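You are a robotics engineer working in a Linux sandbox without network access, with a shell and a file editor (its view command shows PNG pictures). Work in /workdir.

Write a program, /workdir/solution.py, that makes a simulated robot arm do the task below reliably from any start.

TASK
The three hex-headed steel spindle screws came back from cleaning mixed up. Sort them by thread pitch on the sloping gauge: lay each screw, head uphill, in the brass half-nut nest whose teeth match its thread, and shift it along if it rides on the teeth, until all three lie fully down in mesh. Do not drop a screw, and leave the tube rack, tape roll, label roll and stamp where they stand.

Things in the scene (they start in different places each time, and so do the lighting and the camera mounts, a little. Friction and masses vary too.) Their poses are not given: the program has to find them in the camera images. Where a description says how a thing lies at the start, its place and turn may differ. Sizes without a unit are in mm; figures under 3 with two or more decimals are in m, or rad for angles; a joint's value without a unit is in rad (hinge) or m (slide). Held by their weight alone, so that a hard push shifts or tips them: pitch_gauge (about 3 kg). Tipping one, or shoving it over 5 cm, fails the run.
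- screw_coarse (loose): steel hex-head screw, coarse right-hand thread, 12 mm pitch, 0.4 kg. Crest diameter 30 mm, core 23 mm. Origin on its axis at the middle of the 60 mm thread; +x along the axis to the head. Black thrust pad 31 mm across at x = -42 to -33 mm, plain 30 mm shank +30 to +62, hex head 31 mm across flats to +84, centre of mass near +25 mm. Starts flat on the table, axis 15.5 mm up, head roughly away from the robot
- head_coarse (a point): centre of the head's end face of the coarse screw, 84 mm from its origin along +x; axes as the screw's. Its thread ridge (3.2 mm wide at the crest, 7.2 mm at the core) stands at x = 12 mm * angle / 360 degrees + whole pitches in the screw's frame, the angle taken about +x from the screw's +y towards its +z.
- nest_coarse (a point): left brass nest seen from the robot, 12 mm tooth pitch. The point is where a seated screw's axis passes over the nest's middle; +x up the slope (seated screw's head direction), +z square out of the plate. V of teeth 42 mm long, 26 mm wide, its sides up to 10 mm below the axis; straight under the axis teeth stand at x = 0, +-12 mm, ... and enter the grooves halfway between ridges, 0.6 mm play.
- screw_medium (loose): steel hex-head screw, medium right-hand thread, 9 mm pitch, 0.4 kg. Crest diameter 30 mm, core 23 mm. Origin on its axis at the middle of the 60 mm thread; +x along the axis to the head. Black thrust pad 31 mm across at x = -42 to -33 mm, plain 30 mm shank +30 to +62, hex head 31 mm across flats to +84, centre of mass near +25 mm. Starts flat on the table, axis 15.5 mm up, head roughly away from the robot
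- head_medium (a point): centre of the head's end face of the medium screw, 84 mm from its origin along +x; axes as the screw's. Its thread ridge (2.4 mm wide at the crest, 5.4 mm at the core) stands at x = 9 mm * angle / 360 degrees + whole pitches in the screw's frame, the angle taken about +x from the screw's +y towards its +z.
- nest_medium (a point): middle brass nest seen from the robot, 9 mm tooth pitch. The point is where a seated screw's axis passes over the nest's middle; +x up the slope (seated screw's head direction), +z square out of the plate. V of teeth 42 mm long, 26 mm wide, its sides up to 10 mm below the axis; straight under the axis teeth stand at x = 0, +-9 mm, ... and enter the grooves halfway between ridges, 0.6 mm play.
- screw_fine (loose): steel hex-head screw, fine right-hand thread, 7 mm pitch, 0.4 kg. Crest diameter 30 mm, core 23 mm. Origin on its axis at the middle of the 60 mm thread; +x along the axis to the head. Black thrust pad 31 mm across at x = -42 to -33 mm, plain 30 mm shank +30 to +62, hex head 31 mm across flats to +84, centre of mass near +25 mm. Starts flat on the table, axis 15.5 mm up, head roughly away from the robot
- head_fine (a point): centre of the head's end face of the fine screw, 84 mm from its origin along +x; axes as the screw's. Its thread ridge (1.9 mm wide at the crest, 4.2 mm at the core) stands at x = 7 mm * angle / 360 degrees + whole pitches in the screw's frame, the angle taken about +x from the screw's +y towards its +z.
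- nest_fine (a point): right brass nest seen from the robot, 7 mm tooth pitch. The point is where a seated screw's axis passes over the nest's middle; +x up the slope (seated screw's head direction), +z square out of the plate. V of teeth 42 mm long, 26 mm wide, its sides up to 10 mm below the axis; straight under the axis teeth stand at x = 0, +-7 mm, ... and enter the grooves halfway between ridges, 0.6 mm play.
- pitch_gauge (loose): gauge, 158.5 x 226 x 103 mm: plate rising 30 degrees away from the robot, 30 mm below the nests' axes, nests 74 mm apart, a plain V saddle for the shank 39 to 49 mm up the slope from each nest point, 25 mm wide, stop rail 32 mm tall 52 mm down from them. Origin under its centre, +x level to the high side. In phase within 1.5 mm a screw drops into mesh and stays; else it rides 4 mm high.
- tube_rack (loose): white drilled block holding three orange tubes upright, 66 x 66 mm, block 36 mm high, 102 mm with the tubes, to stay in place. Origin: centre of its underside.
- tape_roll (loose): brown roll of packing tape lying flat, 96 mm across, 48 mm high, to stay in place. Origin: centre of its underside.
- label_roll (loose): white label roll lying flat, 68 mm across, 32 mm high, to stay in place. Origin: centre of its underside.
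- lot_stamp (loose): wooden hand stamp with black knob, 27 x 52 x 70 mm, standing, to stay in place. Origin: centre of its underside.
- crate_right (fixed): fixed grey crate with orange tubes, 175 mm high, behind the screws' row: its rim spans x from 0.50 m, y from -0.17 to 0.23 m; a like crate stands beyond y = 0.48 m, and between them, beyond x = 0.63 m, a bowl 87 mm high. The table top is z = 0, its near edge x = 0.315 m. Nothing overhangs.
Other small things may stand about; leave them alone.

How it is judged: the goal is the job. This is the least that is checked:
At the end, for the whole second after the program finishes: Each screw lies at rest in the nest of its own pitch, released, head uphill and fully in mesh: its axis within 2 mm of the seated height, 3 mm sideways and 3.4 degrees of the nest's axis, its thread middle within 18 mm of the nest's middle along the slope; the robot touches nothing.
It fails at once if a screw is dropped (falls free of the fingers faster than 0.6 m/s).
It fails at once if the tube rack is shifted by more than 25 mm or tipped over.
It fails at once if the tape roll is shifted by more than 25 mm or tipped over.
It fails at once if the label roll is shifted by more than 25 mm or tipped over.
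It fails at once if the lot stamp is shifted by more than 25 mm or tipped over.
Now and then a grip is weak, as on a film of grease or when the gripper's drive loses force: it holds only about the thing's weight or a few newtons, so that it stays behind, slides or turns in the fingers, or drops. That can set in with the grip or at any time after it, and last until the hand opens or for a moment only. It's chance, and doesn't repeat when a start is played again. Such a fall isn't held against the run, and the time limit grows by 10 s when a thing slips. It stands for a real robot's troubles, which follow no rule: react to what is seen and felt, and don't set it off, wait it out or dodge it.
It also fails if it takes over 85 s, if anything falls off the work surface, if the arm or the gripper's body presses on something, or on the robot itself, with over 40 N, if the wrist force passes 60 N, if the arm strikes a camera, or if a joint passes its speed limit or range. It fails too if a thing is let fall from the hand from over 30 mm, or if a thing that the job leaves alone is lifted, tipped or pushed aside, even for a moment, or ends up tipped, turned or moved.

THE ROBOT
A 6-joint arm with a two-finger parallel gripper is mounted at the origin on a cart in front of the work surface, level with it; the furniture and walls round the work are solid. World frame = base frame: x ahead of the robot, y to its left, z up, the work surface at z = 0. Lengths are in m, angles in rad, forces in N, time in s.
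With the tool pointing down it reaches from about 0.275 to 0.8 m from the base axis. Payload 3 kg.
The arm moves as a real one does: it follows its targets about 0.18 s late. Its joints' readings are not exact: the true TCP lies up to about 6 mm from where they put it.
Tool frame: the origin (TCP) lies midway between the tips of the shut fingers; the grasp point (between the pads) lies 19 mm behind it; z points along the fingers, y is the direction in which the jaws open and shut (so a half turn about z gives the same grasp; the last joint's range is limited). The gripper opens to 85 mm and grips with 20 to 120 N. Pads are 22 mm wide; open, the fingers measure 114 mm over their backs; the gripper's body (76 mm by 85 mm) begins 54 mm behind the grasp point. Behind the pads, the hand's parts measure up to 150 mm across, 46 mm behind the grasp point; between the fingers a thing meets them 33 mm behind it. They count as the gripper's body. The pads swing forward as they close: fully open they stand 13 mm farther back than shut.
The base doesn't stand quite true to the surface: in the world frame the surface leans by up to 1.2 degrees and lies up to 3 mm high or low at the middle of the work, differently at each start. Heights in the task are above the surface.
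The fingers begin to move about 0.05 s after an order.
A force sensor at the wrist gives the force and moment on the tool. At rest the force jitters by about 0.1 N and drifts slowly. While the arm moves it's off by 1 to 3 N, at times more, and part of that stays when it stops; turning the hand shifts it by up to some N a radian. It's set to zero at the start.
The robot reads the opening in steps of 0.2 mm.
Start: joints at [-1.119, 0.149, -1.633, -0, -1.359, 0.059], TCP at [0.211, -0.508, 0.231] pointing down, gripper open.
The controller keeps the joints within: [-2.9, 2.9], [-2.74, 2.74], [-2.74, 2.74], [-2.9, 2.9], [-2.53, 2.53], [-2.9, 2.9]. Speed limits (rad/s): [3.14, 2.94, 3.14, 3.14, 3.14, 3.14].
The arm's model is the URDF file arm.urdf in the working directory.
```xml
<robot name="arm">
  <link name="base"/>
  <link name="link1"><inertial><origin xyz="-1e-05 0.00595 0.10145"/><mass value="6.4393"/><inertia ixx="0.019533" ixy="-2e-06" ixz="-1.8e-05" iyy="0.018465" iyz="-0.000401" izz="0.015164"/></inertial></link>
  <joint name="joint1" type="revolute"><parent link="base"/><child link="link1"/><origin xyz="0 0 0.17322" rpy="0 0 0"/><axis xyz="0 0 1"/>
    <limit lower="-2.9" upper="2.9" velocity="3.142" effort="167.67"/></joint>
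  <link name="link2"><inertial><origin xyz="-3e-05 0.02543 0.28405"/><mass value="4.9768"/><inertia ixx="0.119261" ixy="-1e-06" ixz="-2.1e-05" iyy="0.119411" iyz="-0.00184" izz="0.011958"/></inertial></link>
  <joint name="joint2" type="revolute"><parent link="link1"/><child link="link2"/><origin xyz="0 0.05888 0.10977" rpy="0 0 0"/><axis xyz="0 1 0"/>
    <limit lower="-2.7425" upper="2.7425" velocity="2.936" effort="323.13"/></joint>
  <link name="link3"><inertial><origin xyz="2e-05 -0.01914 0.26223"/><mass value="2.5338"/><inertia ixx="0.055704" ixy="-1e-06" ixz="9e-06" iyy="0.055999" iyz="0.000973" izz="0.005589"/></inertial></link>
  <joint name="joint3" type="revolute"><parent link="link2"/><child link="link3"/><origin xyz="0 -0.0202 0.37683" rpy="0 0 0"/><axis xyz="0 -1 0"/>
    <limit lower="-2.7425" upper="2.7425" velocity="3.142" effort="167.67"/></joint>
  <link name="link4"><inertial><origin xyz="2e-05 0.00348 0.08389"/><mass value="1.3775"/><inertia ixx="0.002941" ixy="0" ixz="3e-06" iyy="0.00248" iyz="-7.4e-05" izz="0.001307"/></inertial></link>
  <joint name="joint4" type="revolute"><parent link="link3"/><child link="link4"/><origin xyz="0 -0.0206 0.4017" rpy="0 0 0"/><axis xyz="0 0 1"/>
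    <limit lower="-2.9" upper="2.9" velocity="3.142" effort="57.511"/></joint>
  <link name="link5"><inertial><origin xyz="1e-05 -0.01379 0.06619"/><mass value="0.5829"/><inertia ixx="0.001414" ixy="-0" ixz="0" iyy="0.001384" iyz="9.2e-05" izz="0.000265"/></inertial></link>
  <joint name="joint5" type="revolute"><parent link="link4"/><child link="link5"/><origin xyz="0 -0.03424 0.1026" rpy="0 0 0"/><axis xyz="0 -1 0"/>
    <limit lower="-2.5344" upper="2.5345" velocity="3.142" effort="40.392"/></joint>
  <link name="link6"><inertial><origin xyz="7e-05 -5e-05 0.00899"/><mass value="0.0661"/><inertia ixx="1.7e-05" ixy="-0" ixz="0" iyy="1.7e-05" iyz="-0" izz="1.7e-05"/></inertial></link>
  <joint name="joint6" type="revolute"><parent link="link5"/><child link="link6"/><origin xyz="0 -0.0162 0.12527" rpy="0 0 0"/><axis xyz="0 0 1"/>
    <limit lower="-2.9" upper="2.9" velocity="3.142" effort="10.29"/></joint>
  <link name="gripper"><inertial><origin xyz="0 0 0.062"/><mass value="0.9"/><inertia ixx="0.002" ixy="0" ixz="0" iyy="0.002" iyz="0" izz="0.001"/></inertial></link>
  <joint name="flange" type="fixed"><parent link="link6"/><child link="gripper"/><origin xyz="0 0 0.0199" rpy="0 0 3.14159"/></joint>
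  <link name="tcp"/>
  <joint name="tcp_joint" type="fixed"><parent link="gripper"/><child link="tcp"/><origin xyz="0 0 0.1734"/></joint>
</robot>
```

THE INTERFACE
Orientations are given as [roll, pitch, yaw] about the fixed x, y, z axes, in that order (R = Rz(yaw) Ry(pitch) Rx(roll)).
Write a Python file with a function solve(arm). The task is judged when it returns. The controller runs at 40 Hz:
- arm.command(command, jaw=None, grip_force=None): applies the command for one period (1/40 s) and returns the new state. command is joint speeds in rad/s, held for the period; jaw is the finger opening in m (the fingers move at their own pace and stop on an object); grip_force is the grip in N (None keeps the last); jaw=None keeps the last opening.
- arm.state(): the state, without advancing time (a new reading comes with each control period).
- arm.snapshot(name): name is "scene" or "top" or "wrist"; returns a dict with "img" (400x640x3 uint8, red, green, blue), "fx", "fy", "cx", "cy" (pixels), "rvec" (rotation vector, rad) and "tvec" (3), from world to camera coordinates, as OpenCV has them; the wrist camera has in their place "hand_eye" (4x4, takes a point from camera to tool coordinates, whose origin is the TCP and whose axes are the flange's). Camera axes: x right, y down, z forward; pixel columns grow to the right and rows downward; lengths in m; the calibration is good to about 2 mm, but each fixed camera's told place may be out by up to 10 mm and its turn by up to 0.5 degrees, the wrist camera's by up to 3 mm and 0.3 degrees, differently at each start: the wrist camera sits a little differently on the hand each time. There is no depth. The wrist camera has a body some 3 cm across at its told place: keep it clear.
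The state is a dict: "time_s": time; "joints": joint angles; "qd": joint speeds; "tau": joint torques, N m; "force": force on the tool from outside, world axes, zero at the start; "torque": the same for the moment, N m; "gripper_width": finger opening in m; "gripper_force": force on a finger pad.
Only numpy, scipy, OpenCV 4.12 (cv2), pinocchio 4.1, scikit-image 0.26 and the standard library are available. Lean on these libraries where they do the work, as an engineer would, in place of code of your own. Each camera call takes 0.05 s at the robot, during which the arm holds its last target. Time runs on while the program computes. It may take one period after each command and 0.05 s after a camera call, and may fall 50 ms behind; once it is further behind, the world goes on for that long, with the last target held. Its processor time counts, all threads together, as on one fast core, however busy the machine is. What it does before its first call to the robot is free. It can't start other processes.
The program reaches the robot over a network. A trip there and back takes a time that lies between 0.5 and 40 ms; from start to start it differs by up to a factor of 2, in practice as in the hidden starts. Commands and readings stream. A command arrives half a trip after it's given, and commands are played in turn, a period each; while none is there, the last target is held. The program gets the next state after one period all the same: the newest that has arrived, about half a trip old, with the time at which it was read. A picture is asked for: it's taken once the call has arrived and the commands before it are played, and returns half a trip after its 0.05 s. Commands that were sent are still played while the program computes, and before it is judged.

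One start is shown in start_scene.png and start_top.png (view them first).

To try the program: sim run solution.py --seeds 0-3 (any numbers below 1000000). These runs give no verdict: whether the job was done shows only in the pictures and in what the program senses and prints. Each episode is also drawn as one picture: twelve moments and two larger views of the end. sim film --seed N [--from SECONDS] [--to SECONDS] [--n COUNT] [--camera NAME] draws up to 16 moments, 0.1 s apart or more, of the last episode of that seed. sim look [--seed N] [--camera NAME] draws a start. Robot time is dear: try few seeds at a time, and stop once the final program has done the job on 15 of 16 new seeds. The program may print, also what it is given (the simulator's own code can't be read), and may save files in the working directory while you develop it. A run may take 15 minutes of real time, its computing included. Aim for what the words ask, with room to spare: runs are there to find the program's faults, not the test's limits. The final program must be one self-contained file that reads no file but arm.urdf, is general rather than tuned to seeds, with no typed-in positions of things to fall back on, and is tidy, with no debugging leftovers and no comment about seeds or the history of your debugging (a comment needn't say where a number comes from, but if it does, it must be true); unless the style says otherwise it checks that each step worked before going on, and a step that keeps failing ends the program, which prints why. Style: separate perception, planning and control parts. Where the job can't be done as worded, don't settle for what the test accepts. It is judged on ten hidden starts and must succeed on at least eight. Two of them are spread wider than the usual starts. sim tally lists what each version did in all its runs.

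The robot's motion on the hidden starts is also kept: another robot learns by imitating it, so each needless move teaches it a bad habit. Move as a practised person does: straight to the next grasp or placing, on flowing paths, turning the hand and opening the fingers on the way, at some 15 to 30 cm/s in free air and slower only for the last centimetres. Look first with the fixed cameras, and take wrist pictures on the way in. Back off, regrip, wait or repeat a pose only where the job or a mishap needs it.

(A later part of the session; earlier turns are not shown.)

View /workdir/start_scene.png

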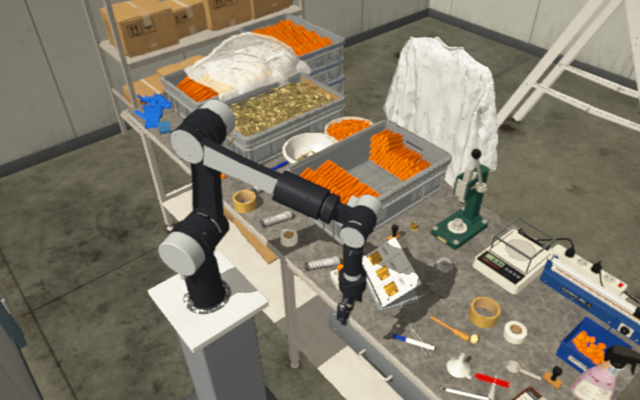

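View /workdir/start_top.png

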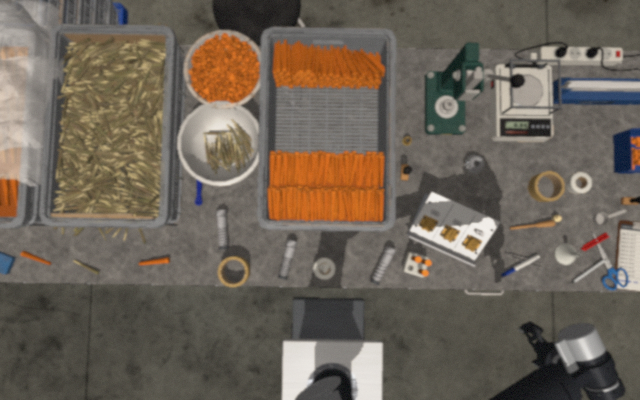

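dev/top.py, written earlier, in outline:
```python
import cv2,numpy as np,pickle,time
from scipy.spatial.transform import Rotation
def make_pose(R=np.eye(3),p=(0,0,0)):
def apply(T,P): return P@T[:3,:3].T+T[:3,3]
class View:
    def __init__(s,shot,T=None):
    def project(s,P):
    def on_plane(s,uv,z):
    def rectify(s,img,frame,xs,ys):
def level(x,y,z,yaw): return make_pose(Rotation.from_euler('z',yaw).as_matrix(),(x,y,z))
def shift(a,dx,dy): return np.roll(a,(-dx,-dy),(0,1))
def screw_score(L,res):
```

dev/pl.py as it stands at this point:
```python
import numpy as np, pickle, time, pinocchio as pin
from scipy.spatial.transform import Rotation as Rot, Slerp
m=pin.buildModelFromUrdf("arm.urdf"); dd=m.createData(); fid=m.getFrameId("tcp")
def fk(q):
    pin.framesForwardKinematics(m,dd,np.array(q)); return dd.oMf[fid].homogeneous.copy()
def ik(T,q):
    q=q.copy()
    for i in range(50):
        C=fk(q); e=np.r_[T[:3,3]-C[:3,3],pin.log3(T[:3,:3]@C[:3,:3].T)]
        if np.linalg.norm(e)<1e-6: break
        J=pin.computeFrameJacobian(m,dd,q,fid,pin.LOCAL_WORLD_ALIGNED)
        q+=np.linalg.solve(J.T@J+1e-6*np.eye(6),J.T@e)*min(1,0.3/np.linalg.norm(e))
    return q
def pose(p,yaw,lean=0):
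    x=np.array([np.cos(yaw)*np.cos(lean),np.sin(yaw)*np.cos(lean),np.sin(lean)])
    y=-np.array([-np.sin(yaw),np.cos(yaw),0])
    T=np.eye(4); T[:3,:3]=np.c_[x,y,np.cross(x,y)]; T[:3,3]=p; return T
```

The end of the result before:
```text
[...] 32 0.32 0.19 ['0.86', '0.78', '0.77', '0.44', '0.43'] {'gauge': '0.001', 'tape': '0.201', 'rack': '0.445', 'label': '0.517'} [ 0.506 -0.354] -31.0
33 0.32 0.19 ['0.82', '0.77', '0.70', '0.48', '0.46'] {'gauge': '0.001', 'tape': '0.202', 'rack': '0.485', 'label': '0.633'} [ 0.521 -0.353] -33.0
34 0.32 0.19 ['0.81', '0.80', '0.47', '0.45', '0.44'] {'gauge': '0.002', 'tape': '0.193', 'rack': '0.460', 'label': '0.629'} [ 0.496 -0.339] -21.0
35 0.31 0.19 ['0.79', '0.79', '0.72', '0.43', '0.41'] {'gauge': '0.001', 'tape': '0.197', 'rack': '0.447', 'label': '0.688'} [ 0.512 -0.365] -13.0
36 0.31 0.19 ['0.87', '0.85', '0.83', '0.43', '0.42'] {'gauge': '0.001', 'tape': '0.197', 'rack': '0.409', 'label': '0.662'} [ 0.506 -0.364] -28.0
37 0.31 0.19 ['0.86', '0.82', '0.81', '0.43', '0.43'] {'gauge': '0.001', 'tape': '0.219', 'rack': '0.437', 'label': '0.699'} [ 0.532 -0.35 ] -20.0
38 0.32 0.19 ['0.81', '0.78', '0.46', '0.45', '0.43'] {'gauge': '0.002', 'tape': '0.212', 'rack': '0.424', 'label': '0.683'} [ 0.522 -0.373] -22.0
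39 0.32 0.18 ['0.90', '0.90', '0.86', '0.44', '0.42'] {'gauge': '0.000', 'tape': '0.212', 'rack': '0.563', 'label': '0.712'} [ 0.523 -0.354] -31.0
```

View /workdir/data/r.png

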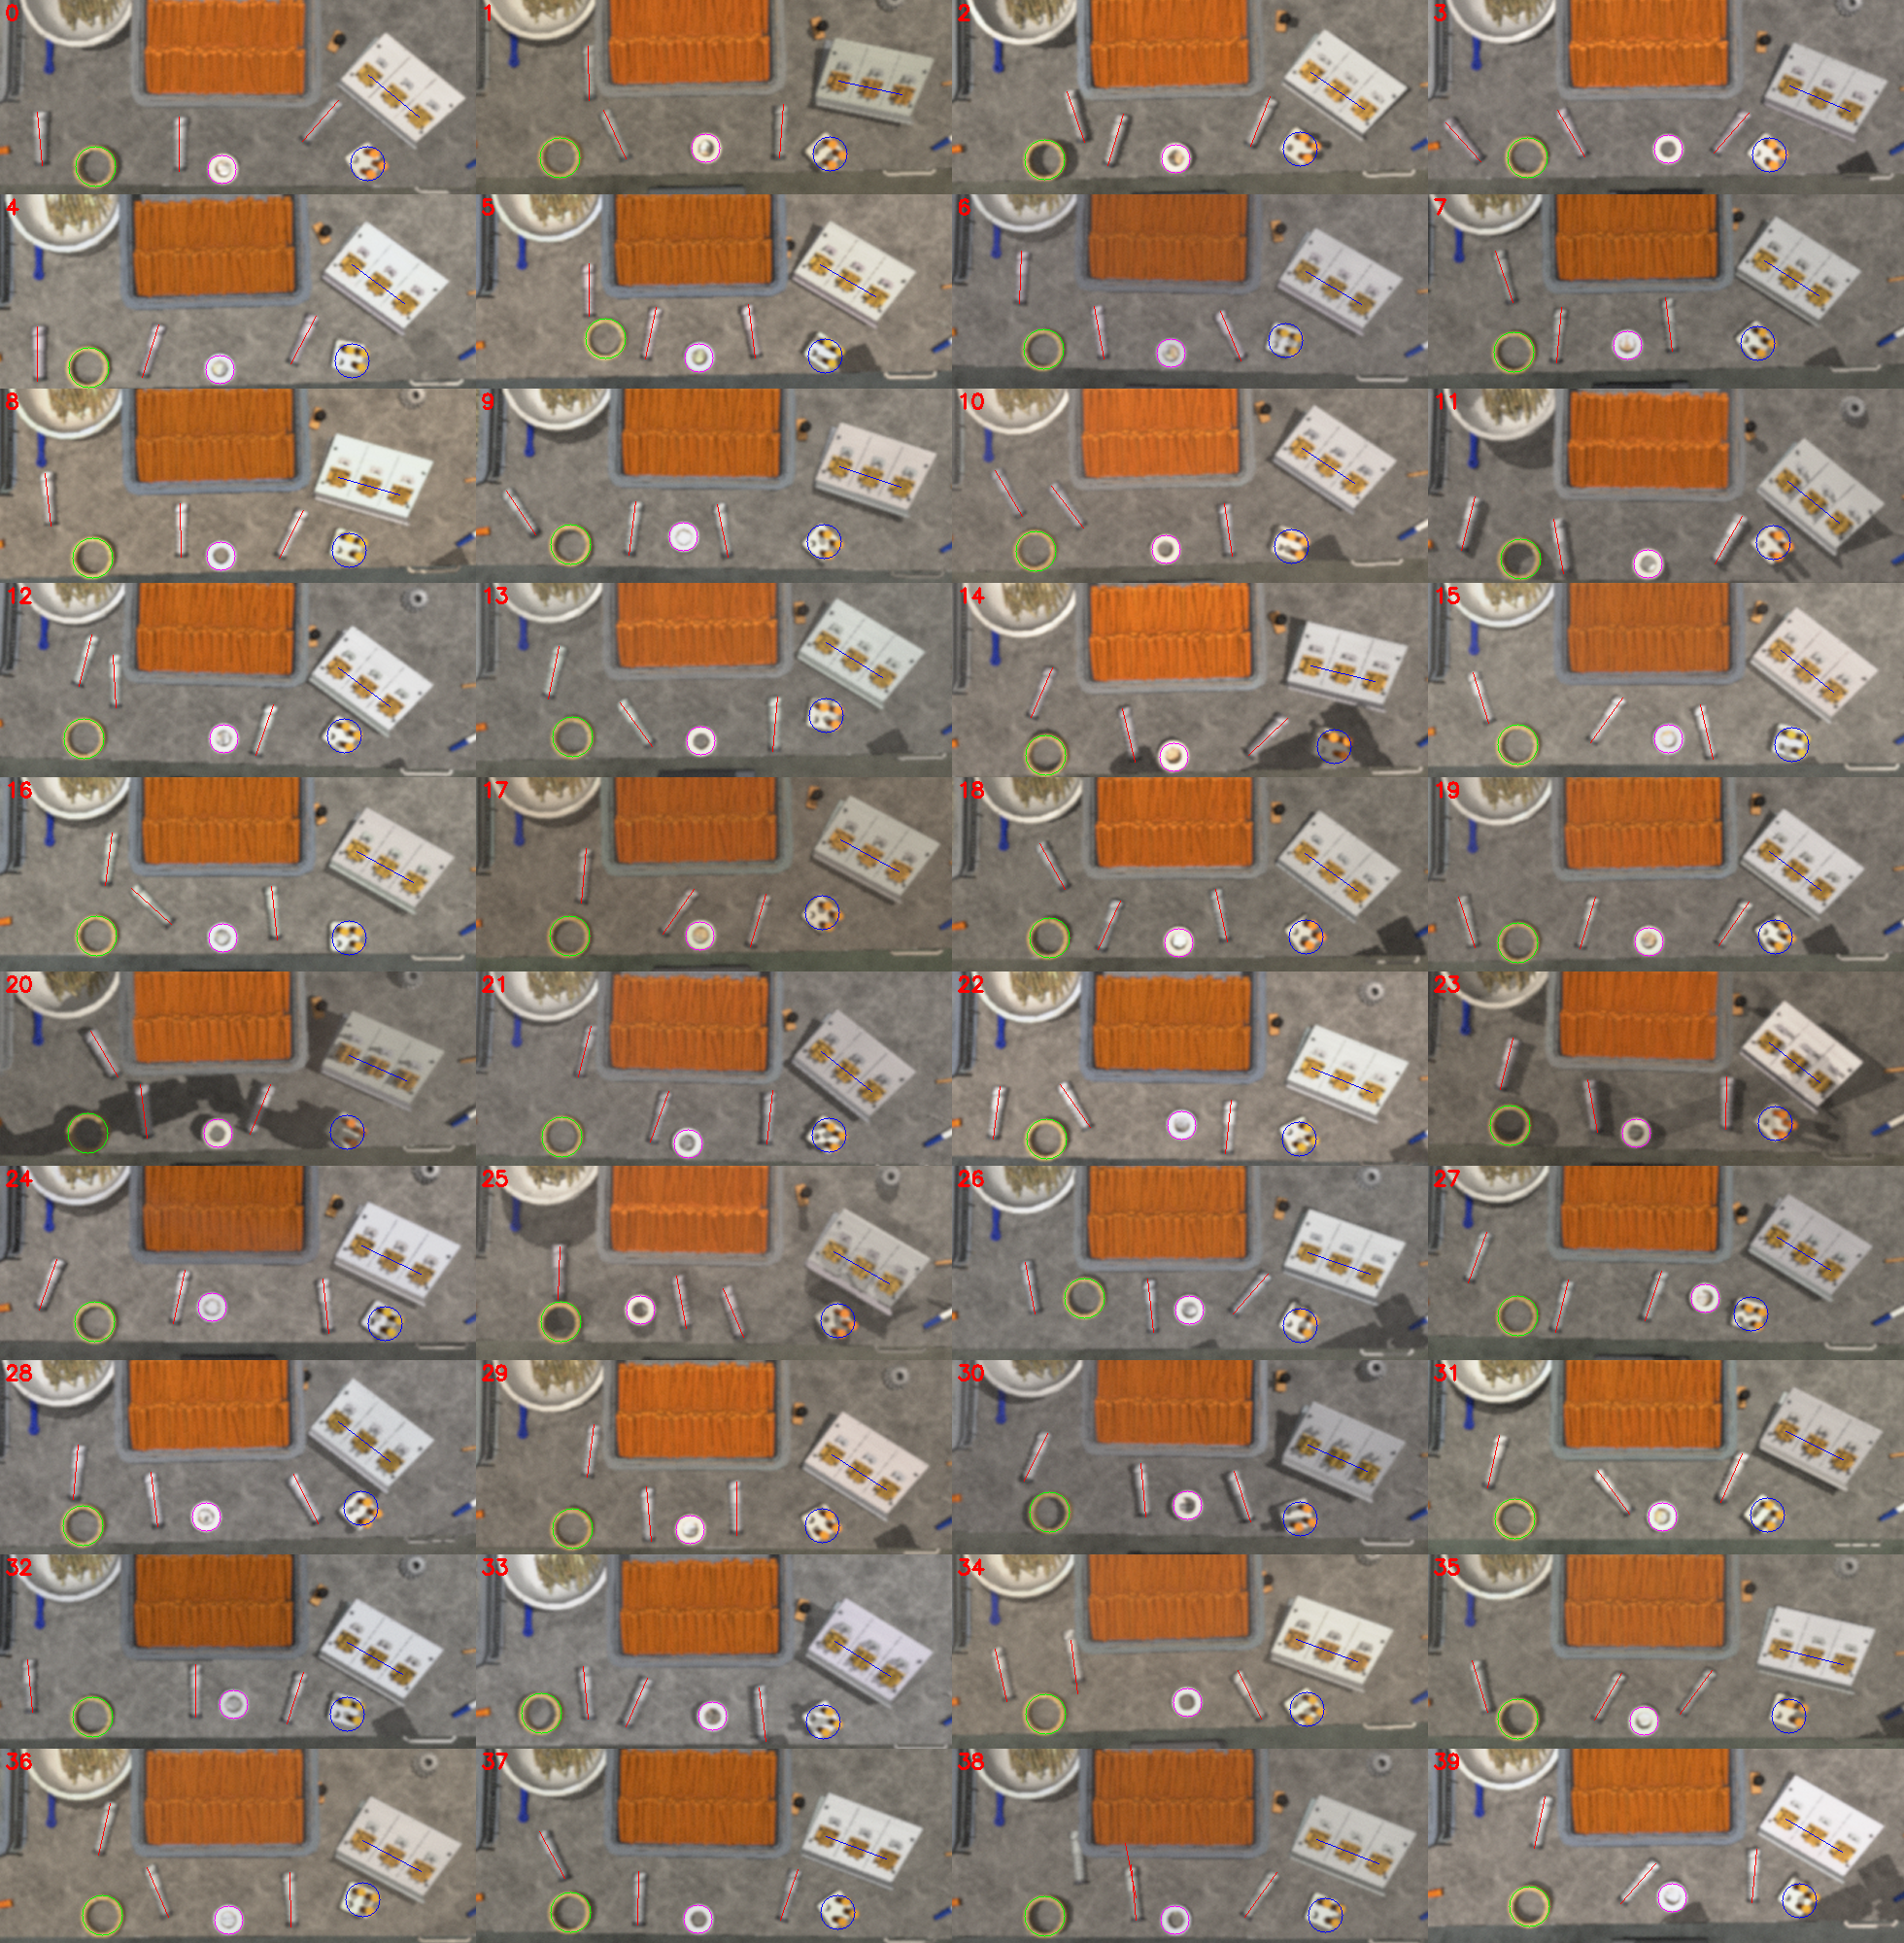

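```bash
cd /workdir; cat > dev/fit.py <<'E'
from top import *
def perturb(T,d): return T@make_pose(cv2.Rodrigues(np.asarray(d[3:6],float))[0],d[:3])
def sample(img,uv): 
    uv=uv.astype('f4'); return cv2.remap(img,uv[...,0],uv[...,1],cv2.INTER_LINEAR,borderMode=cv2.BORDER_REPLICATE)
def seg(a,b,out,n,kind):
    a,b=np.array(a,float),np.array(b,float); P=a+np.linspace(0,1,n)[:,None]*(b-a)
    return np.c_[P,np.tile((b-a)/np.linalg.norm(b-a),(n,1)),np.tile(out,(n,1)),np.full(n,kind)]
def circ(c,r,n,kind):
    t=np.arange(n)*2*np.pi/n; o=np.c_[np.cos(t),np.sin(t),0*t]
    return np.c_[c+r*o,-o[:,1],o[:,0],0*t,o,np.full(n,kind)]
BRIGHT,DARK,BRASS,NOTBRASS=0,1,2,3
W=np.array([[1/3,1/3,1/3],[-1/3,-1/3,-1/3],[1,0,-1],[-1,0,1]],'f4')
def gauge_edges(g):
    E=[]
    for s in(-1,1):
        E+=[seg((-35,s*g['w'],-30),(g['top']-4,s*g['w'],-30),(0,s,0),24,BRIGHT)]
        for o in(-1,1): E+=[seg((-30,s*37+o*g['lw'],-30),(g['top']-10,s*37+o*g['lw'],-30),(0,o,0),16,DARK)]
        for x in(g['c0'],g['c1']): E+=[circ(np.array([x,s*g['cy'],g['cz']]),g['cr'],10,DARK)]
    E+=[seg((g['top'],-105,-30),(g['top'],105,-30),(1,0,0),50,BRIGHT)]
    for y in(-74,0,74):
        for s in(-1,1):
            E+=[seg((-18,y+s*g['fy'],g['fz']),(18,y+s*g['fy'],g['fz']),(0,s,0),6,BRASS)]
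            for o in(-1,1):
                E+=[circ(np.array([o*g['bx'],y+s*g['by'],g['bz']]),g['br'],10,NOTBRASS)]
                E+=[circ(np.array([o*g['bx'],y+s*g['by'],g['sz']]),g['sr'],6,DARK)]
                E+=[seg((o*g['fx'],y+s*19,g['fz']),(o*g['fx'],y+s*24,g['fz']),(o,0,0),3,BRASS)]
    E=np.vstack(E); E[:,:3]*=MM; return E
def measure(view,T,E,reach):
    P=apply(T,E[:,:3]); uv=view.project(P); t=view.project(P+E[:,3:6]@T[:3,:3].T*1e-4)-uv; o=view.project(P+E[:,6:9]@T[:3,:3].T*1e-4)-uv
    n=np.c_[-t[:,1],t[:,0]]; n/=np.linalg.norm(n,axis=1,keepdims=True); n*=np.sign((n*o).sum(1))[:,None]
    k=np.arange(-reach-1,reach+1.1,0.5); prof=sample(view.smooth,uv[:,None]+k[:,None]*n[:,None])
    d=np.einsum('nkc,nc->nk',prof[:,:-2]-prof[:,2:],W[E[:,9].astype(int)])/(prof.mean((1,2))[:,None]+15); k=k[1:-1]
    i=np.argmax(d[:,1:-1]*np.exp(-.5*(k[1:-1]/reach)**2),1)+1; r=np.arange(len(E)); a,b,c=d[r,i-1],d[r,i],d[r,i+1]
    off=k[i]+0.25*np.clip((a-c)/np.minimum(a-2*b+c,-1e-6),-2,2)
    ok=(b>0.05)&(uv>3).all(1)&(uv<[636,396]).all(1)
    return uv+off[:,None]*n,n,ok
if __name__=="__main__":
    from scipy.optimize import least_squares
    import sys; from pl import pose,fk
    g=dict(w=113,top=95,lw=.6,c0=-25.5,c1=64,cy=101.6,cz=-28,cr=3.8,fy=25,fx=21,fz=-26,bx=14,by=19.7,bz=-25,br=4,sz=-24,sr=1.8)
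    G=pose([0,0,0],-0.4212,np.radians(30)); G=make_pose(np.c_[G[:3,0],-G[:3,1],-G[:3,2]],np.array([0.4946,-0.3593,0.0496])-0.024*G[:3,2])
    S={s['tag']:s for s in pickle.load(open("data/p1.pkl","rb"))['shots']+pickle.load(open("data/p2.pkl","rb"))['shots']}
    V=[View(S[t],S[t]['T']) for t in('g60','g150','gA','gB','gC')]
    for v in V: v.smooth=cv2.GaussianBlur(v.img.astype('f4'),(0,0),0.6)
    Ts=[G.copy() for v in V]; keys=list(g)
    for it,reach in enumerate((8,8,6,4,4,3,2,2,2)):
        M=[measure(v,T,gauge_edges(g),reach) for v,T in zip(V,Ts)]; nk=len(keys) if it>=2 else 0
        def f(p):
            E=gauge_edges(dict(g,**dict(zip(keys[:nk],p[30:]))))
            return np.concatenate([(((v.project(apply(perturb(T,p[6*i:6*i+6]),E[:,:3]))-m[0])*m[1]).sum(1))[m[2]] for i,(v,T,m) in enumerate(zip(V,Ts,M))])
        r=least_squares(f,np.r_[np.zeros(30),[g[k] for k in keys[:nk]]],loss='cauchy',f_scale=reach/6,x_scale='jac')
        Ts=[perturb(T,r.x[6*i:6*i+6]) for i,T in enumerate(Ts)]; g.update(zip(keys[:nk],r.x[30:]))
    print({k:round(float(v),2) for k,v in g.items()},np.median(abs(r.fun)))
    for T in Ts: print((T[:3,3]*1e3).round(1),Rotation.from_matrix(T[:3,:3]).as_euler('xyz',True).round(2))
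    ims=[]
    for v,T in zip(V[:4],Ts):
        im=cv2.resize(v.img[...,::-1],None,fx=3,fy=3,interpolation=cv2.INTER_CUBIC); uv=(v.project(apply(T,gauge_edges(g)[:,:3]))+.5)*3
        for p in uv: cv2.circle(im,tuple(p.astype(int)),1,(0,0,255),-1)
        x=int(uv[:,0].mean()); ims.append(im[:800,max(x-500,0):max(x-500,0)+1000])
    cv2.imwrite("data/r.png",np.vstack([np.hstack(ims[:2]),np.hstack(ims[2:])]))
E
python dev/fit.py
```

View /workdir/data/r.png

```text
{'w': 112.15, 'top': 97.6, 'lw': 0.87, 'c0': -25.69, 'c1': 64.94, 'cy': 102.81, 'cz': -27.78, 'cr': 4.3, 'fy': 24.42, 'fx': 20.95, 'fz': -26.3, 'bx': 13.93, 'by': 19.54, 'bz': -23.02, 'br': 3.85, 'sz': -23.09, 'sr': 4.04} 0.2026462156274554
[ 484.5 -355.1   68.5] [  1.08 -30.22 -24.13]
[ 484.  -354.5   67.8] [  1.   -30.77 -24.12]
[ 486.9 -355.7   69.3] [  1.29 -30.19 -24.15]
[ 487.4 -355.9   69.6] [  1.47 -30.44 -24.06]
[ 485.7 -356.6   69.2] [  1.26 -30.16 -24.15]
```

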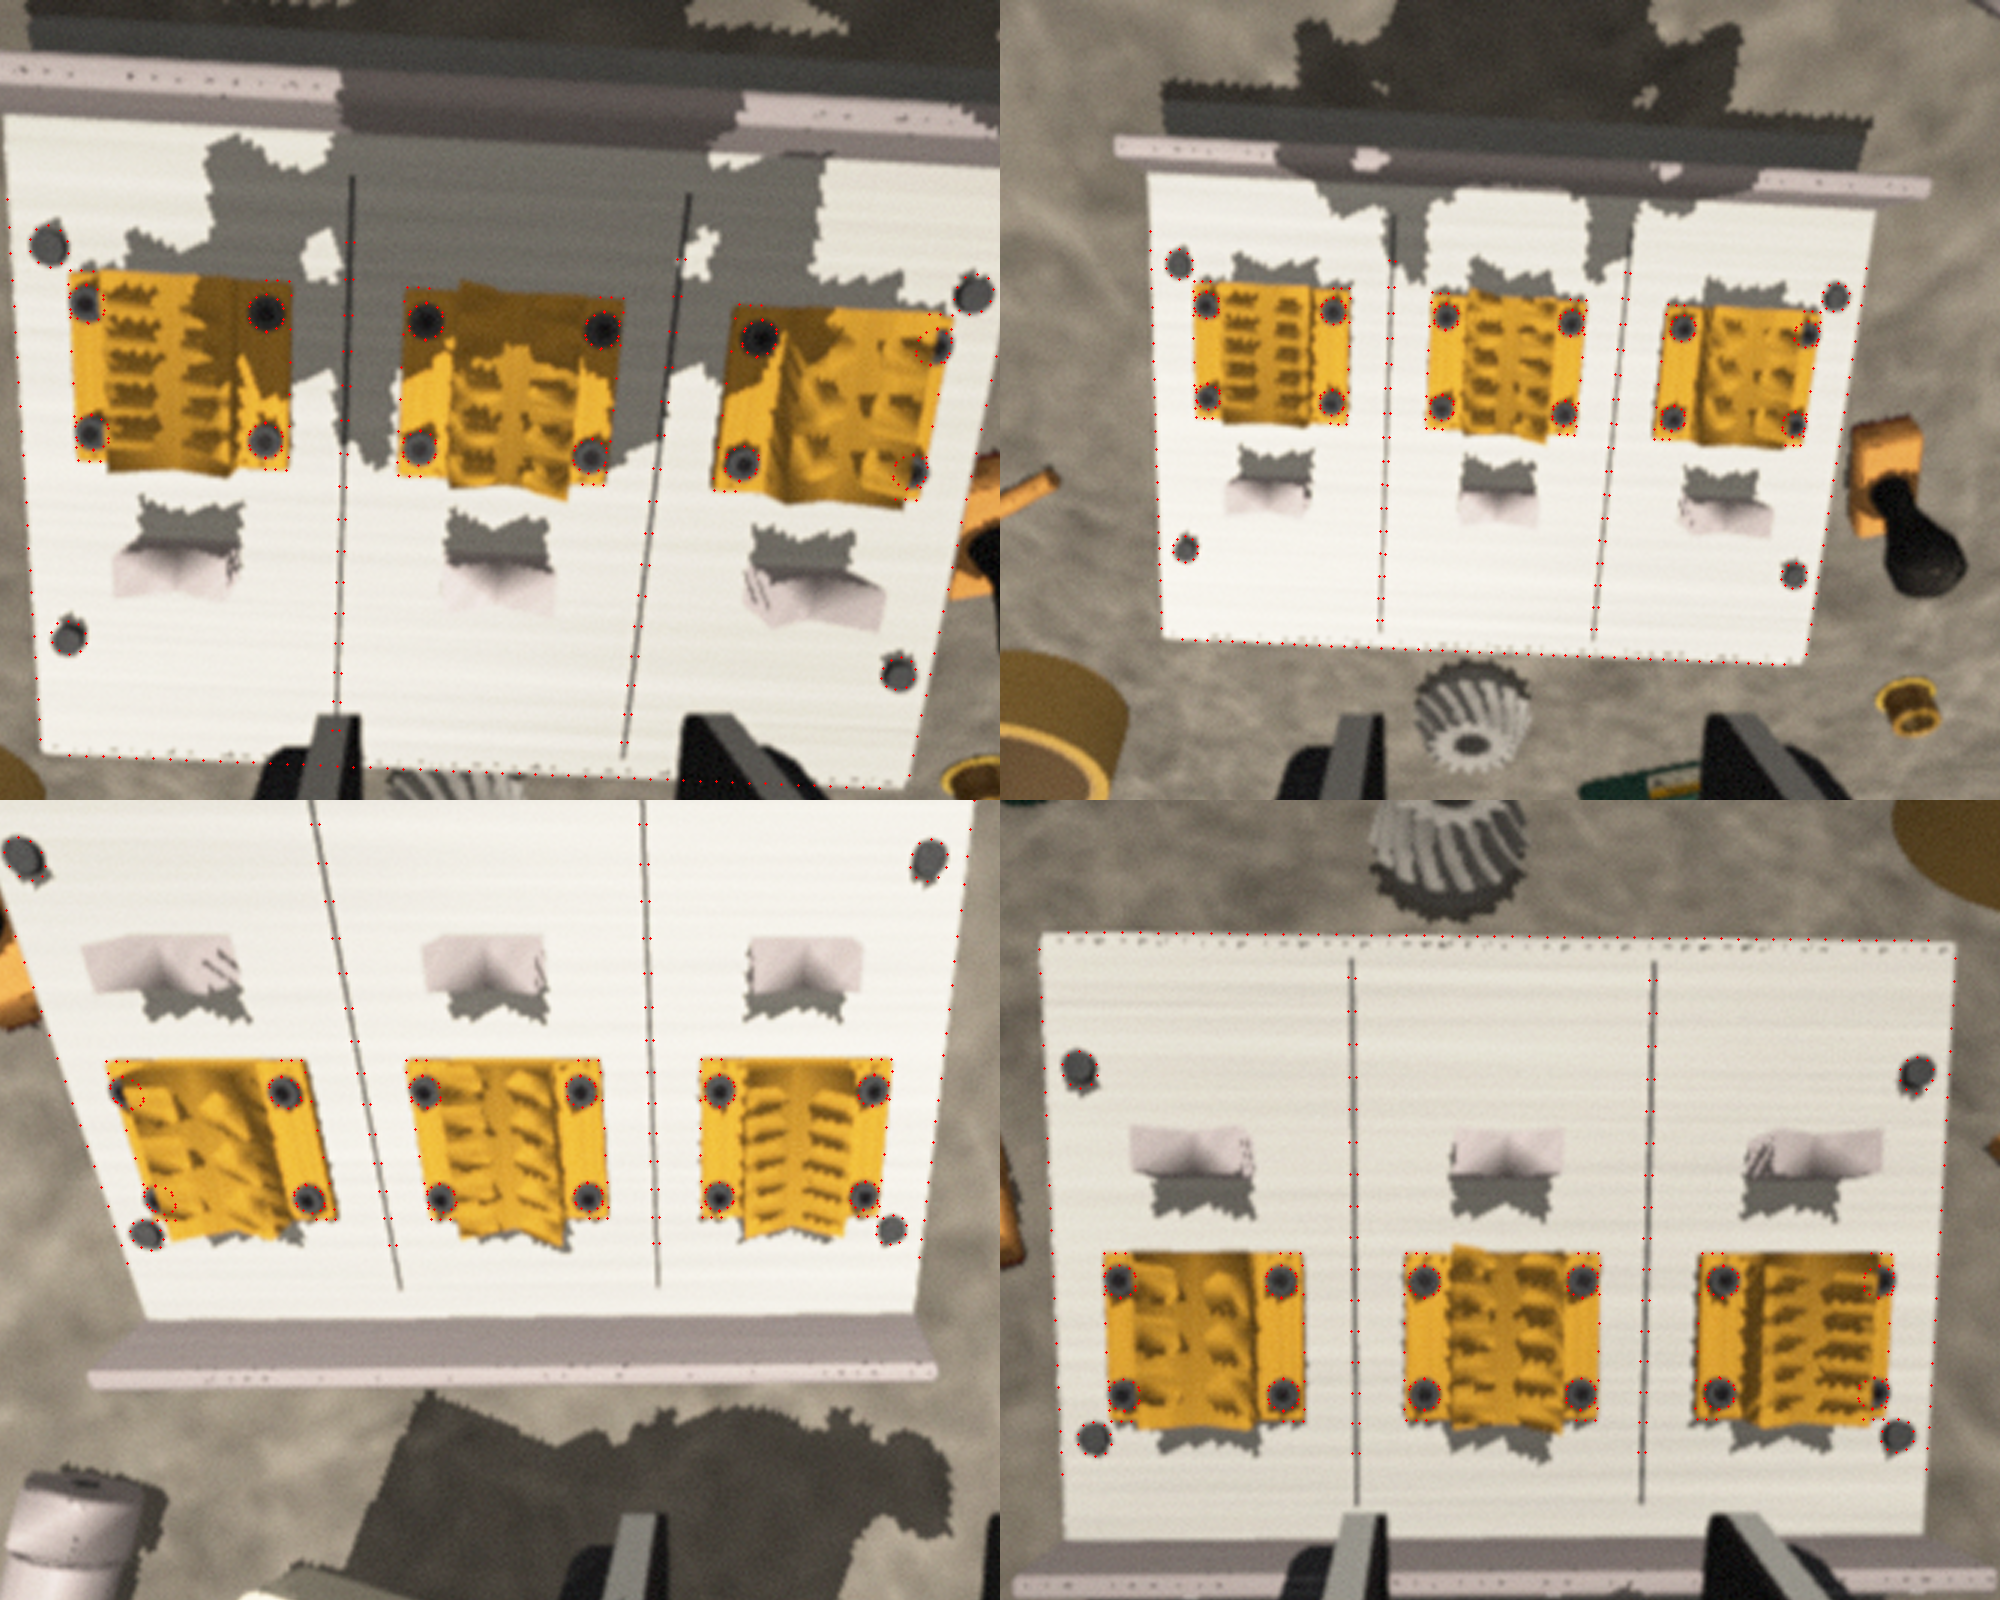

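```bash
cd /workdir; cat > dev/timing.py <<'E'
from fit import *
from pl import pose,fk
from scipy.interpolate import CubicHermiteSpline
g={'w': 112.15, 'top': 97.6, 'lw': 0.87, 'c0': -25.69, 'c1': 64.94, 'cy': 102.81, 'cz': -27.78, 'cr': 4.3, 'fy': 24.42, 'fx': 20.95, 'fz': -26.3, 'bx': 13.93, 'by': 19.54, 'bz': -23.02, 'br': 3.85, 'sz': -23.09, 'sr': 4.04}
E=gauge_edges(g)
for f,G in(("p1",make_pose(Rotation.from_euler('xyz',[1.08,-30.3,-24.13],True).as_matrix(),[.4845,-.3551,.0685])),("p2",make_pose(Rotation.from_euler('xyz',[1.3,-30.2,-24.13],True).as_matrix(),[.4869,-.3557,.0693]))):
  d=pickle.load(open(f"data/{f}.pkl","rb"))
  for s in d['shots']:
    if s['tag'][:2]!='mv': continue
    L=d['log'][s['n']-3:s['n']]+[s['state']]+d['log'][s['n']:s['n']+2]
    sp=CubicHermiteSpline([l['time_s'] for l in L],[l['joints'] for l in L],[l['qd'] for l in L]); t1=s['state']['time_s']; out=[]
    for c in np.arange(0,0.11,0.005):
        v=View(s,fk(sp(t1-c))); v.smooth=cv2.GaussianBlur(v.img.astype('f4'),(0,0),0.6)
        m=measure(v,G,E,6); out.append(np.median(np.where(m[2],abs(((v.project(apply(G,E[:,:3]))-m[0])*m[1]).sum(1)),9)))
    print(f,s['tag'],"t1-t0 %.3f"%(t1-s['t0']),"v=%.2f"%(np.linalg.norm(fk(sp(t1))[:3,3]-fk(sp(t1-.05))[:3,3])/.05),np.round(out,1))
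S={s['tag']:s for s in d['shots']}
ims=[]
tip=np.array([0.3648,0.1800,0.0155]); head=np.array([0.4755,0.2375,0.0155]); a=(head-tip)/np.linalg.norm(head-tip)
F=level(*((tip+head)/2-0.021*a),np.arctan2(a[1],a[0]))
for t in('s150','s80','s40','s0'):
    v=View(S[t],S[t]['T']); im=v.rectify(v.img[...,::-1].copy(),F,np.arange(-55,95,.125)*MM,np.arange(-25,25,.125)*MM)
    for x in(-42,-33,-30,30,62,84): im[int((x+55)*8),::3]=(0,0,255)
    for y in(-15,15): im[::3,int((y+25)*8)]=(0,0,255)
    ims.append(im[::-1,::-1])
cv2.imwrite("data/r.png",np.hstack(ims))
E
python dev/timing.py
```

View /workdir/data/r.png

```text
p1 mv32 t1-t0 0.058 v=0.31 [9.  9.  9.  9.  9.  9.  9.  9.  6.5 5.  3.1 1.7 3.  4.7 6.1 9.  9.  9.
 9.  9.  9.  9. ]
p1 mv50 t1-t0 0.067 v=0.39 [9.  9.  6.5 6.5 6.5 6.5 6.3 6.2 4.6 2.8 1.4 1.7 3.  4.9 5.8 5.3 6.  6.5
 9.  9.  9.  6.5]
p2 mv30 t1-t0 0.067 v=0.26 [9.  9.  9.  9.  9.  9.  9.  6.5 5.6 4.6 3.3 2.2 1.7 2.  3.2 4.4 6.1 9.
 9.  9.  9.  9. ]
p2 mv45 t1-t0 0.058 v=0.23 [9.  9.  9.  9.  9.  6.5 5.8 4.5 3.1 1.8 0.7 1.4 2.7 4.1 5.9 6.5 9.  9.
 9.  9.  9.  9. ]
p2 mv25 t1-t0 0.058 v=0.15 [9.  6.5 6.5 6.1 5.1 4.2 3.3 2.4 1.6 0.9 0.4 1.  1.8 2.7 3.5 4.4 5.3 6.3
 6.5 9.  9.  9. ]
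```

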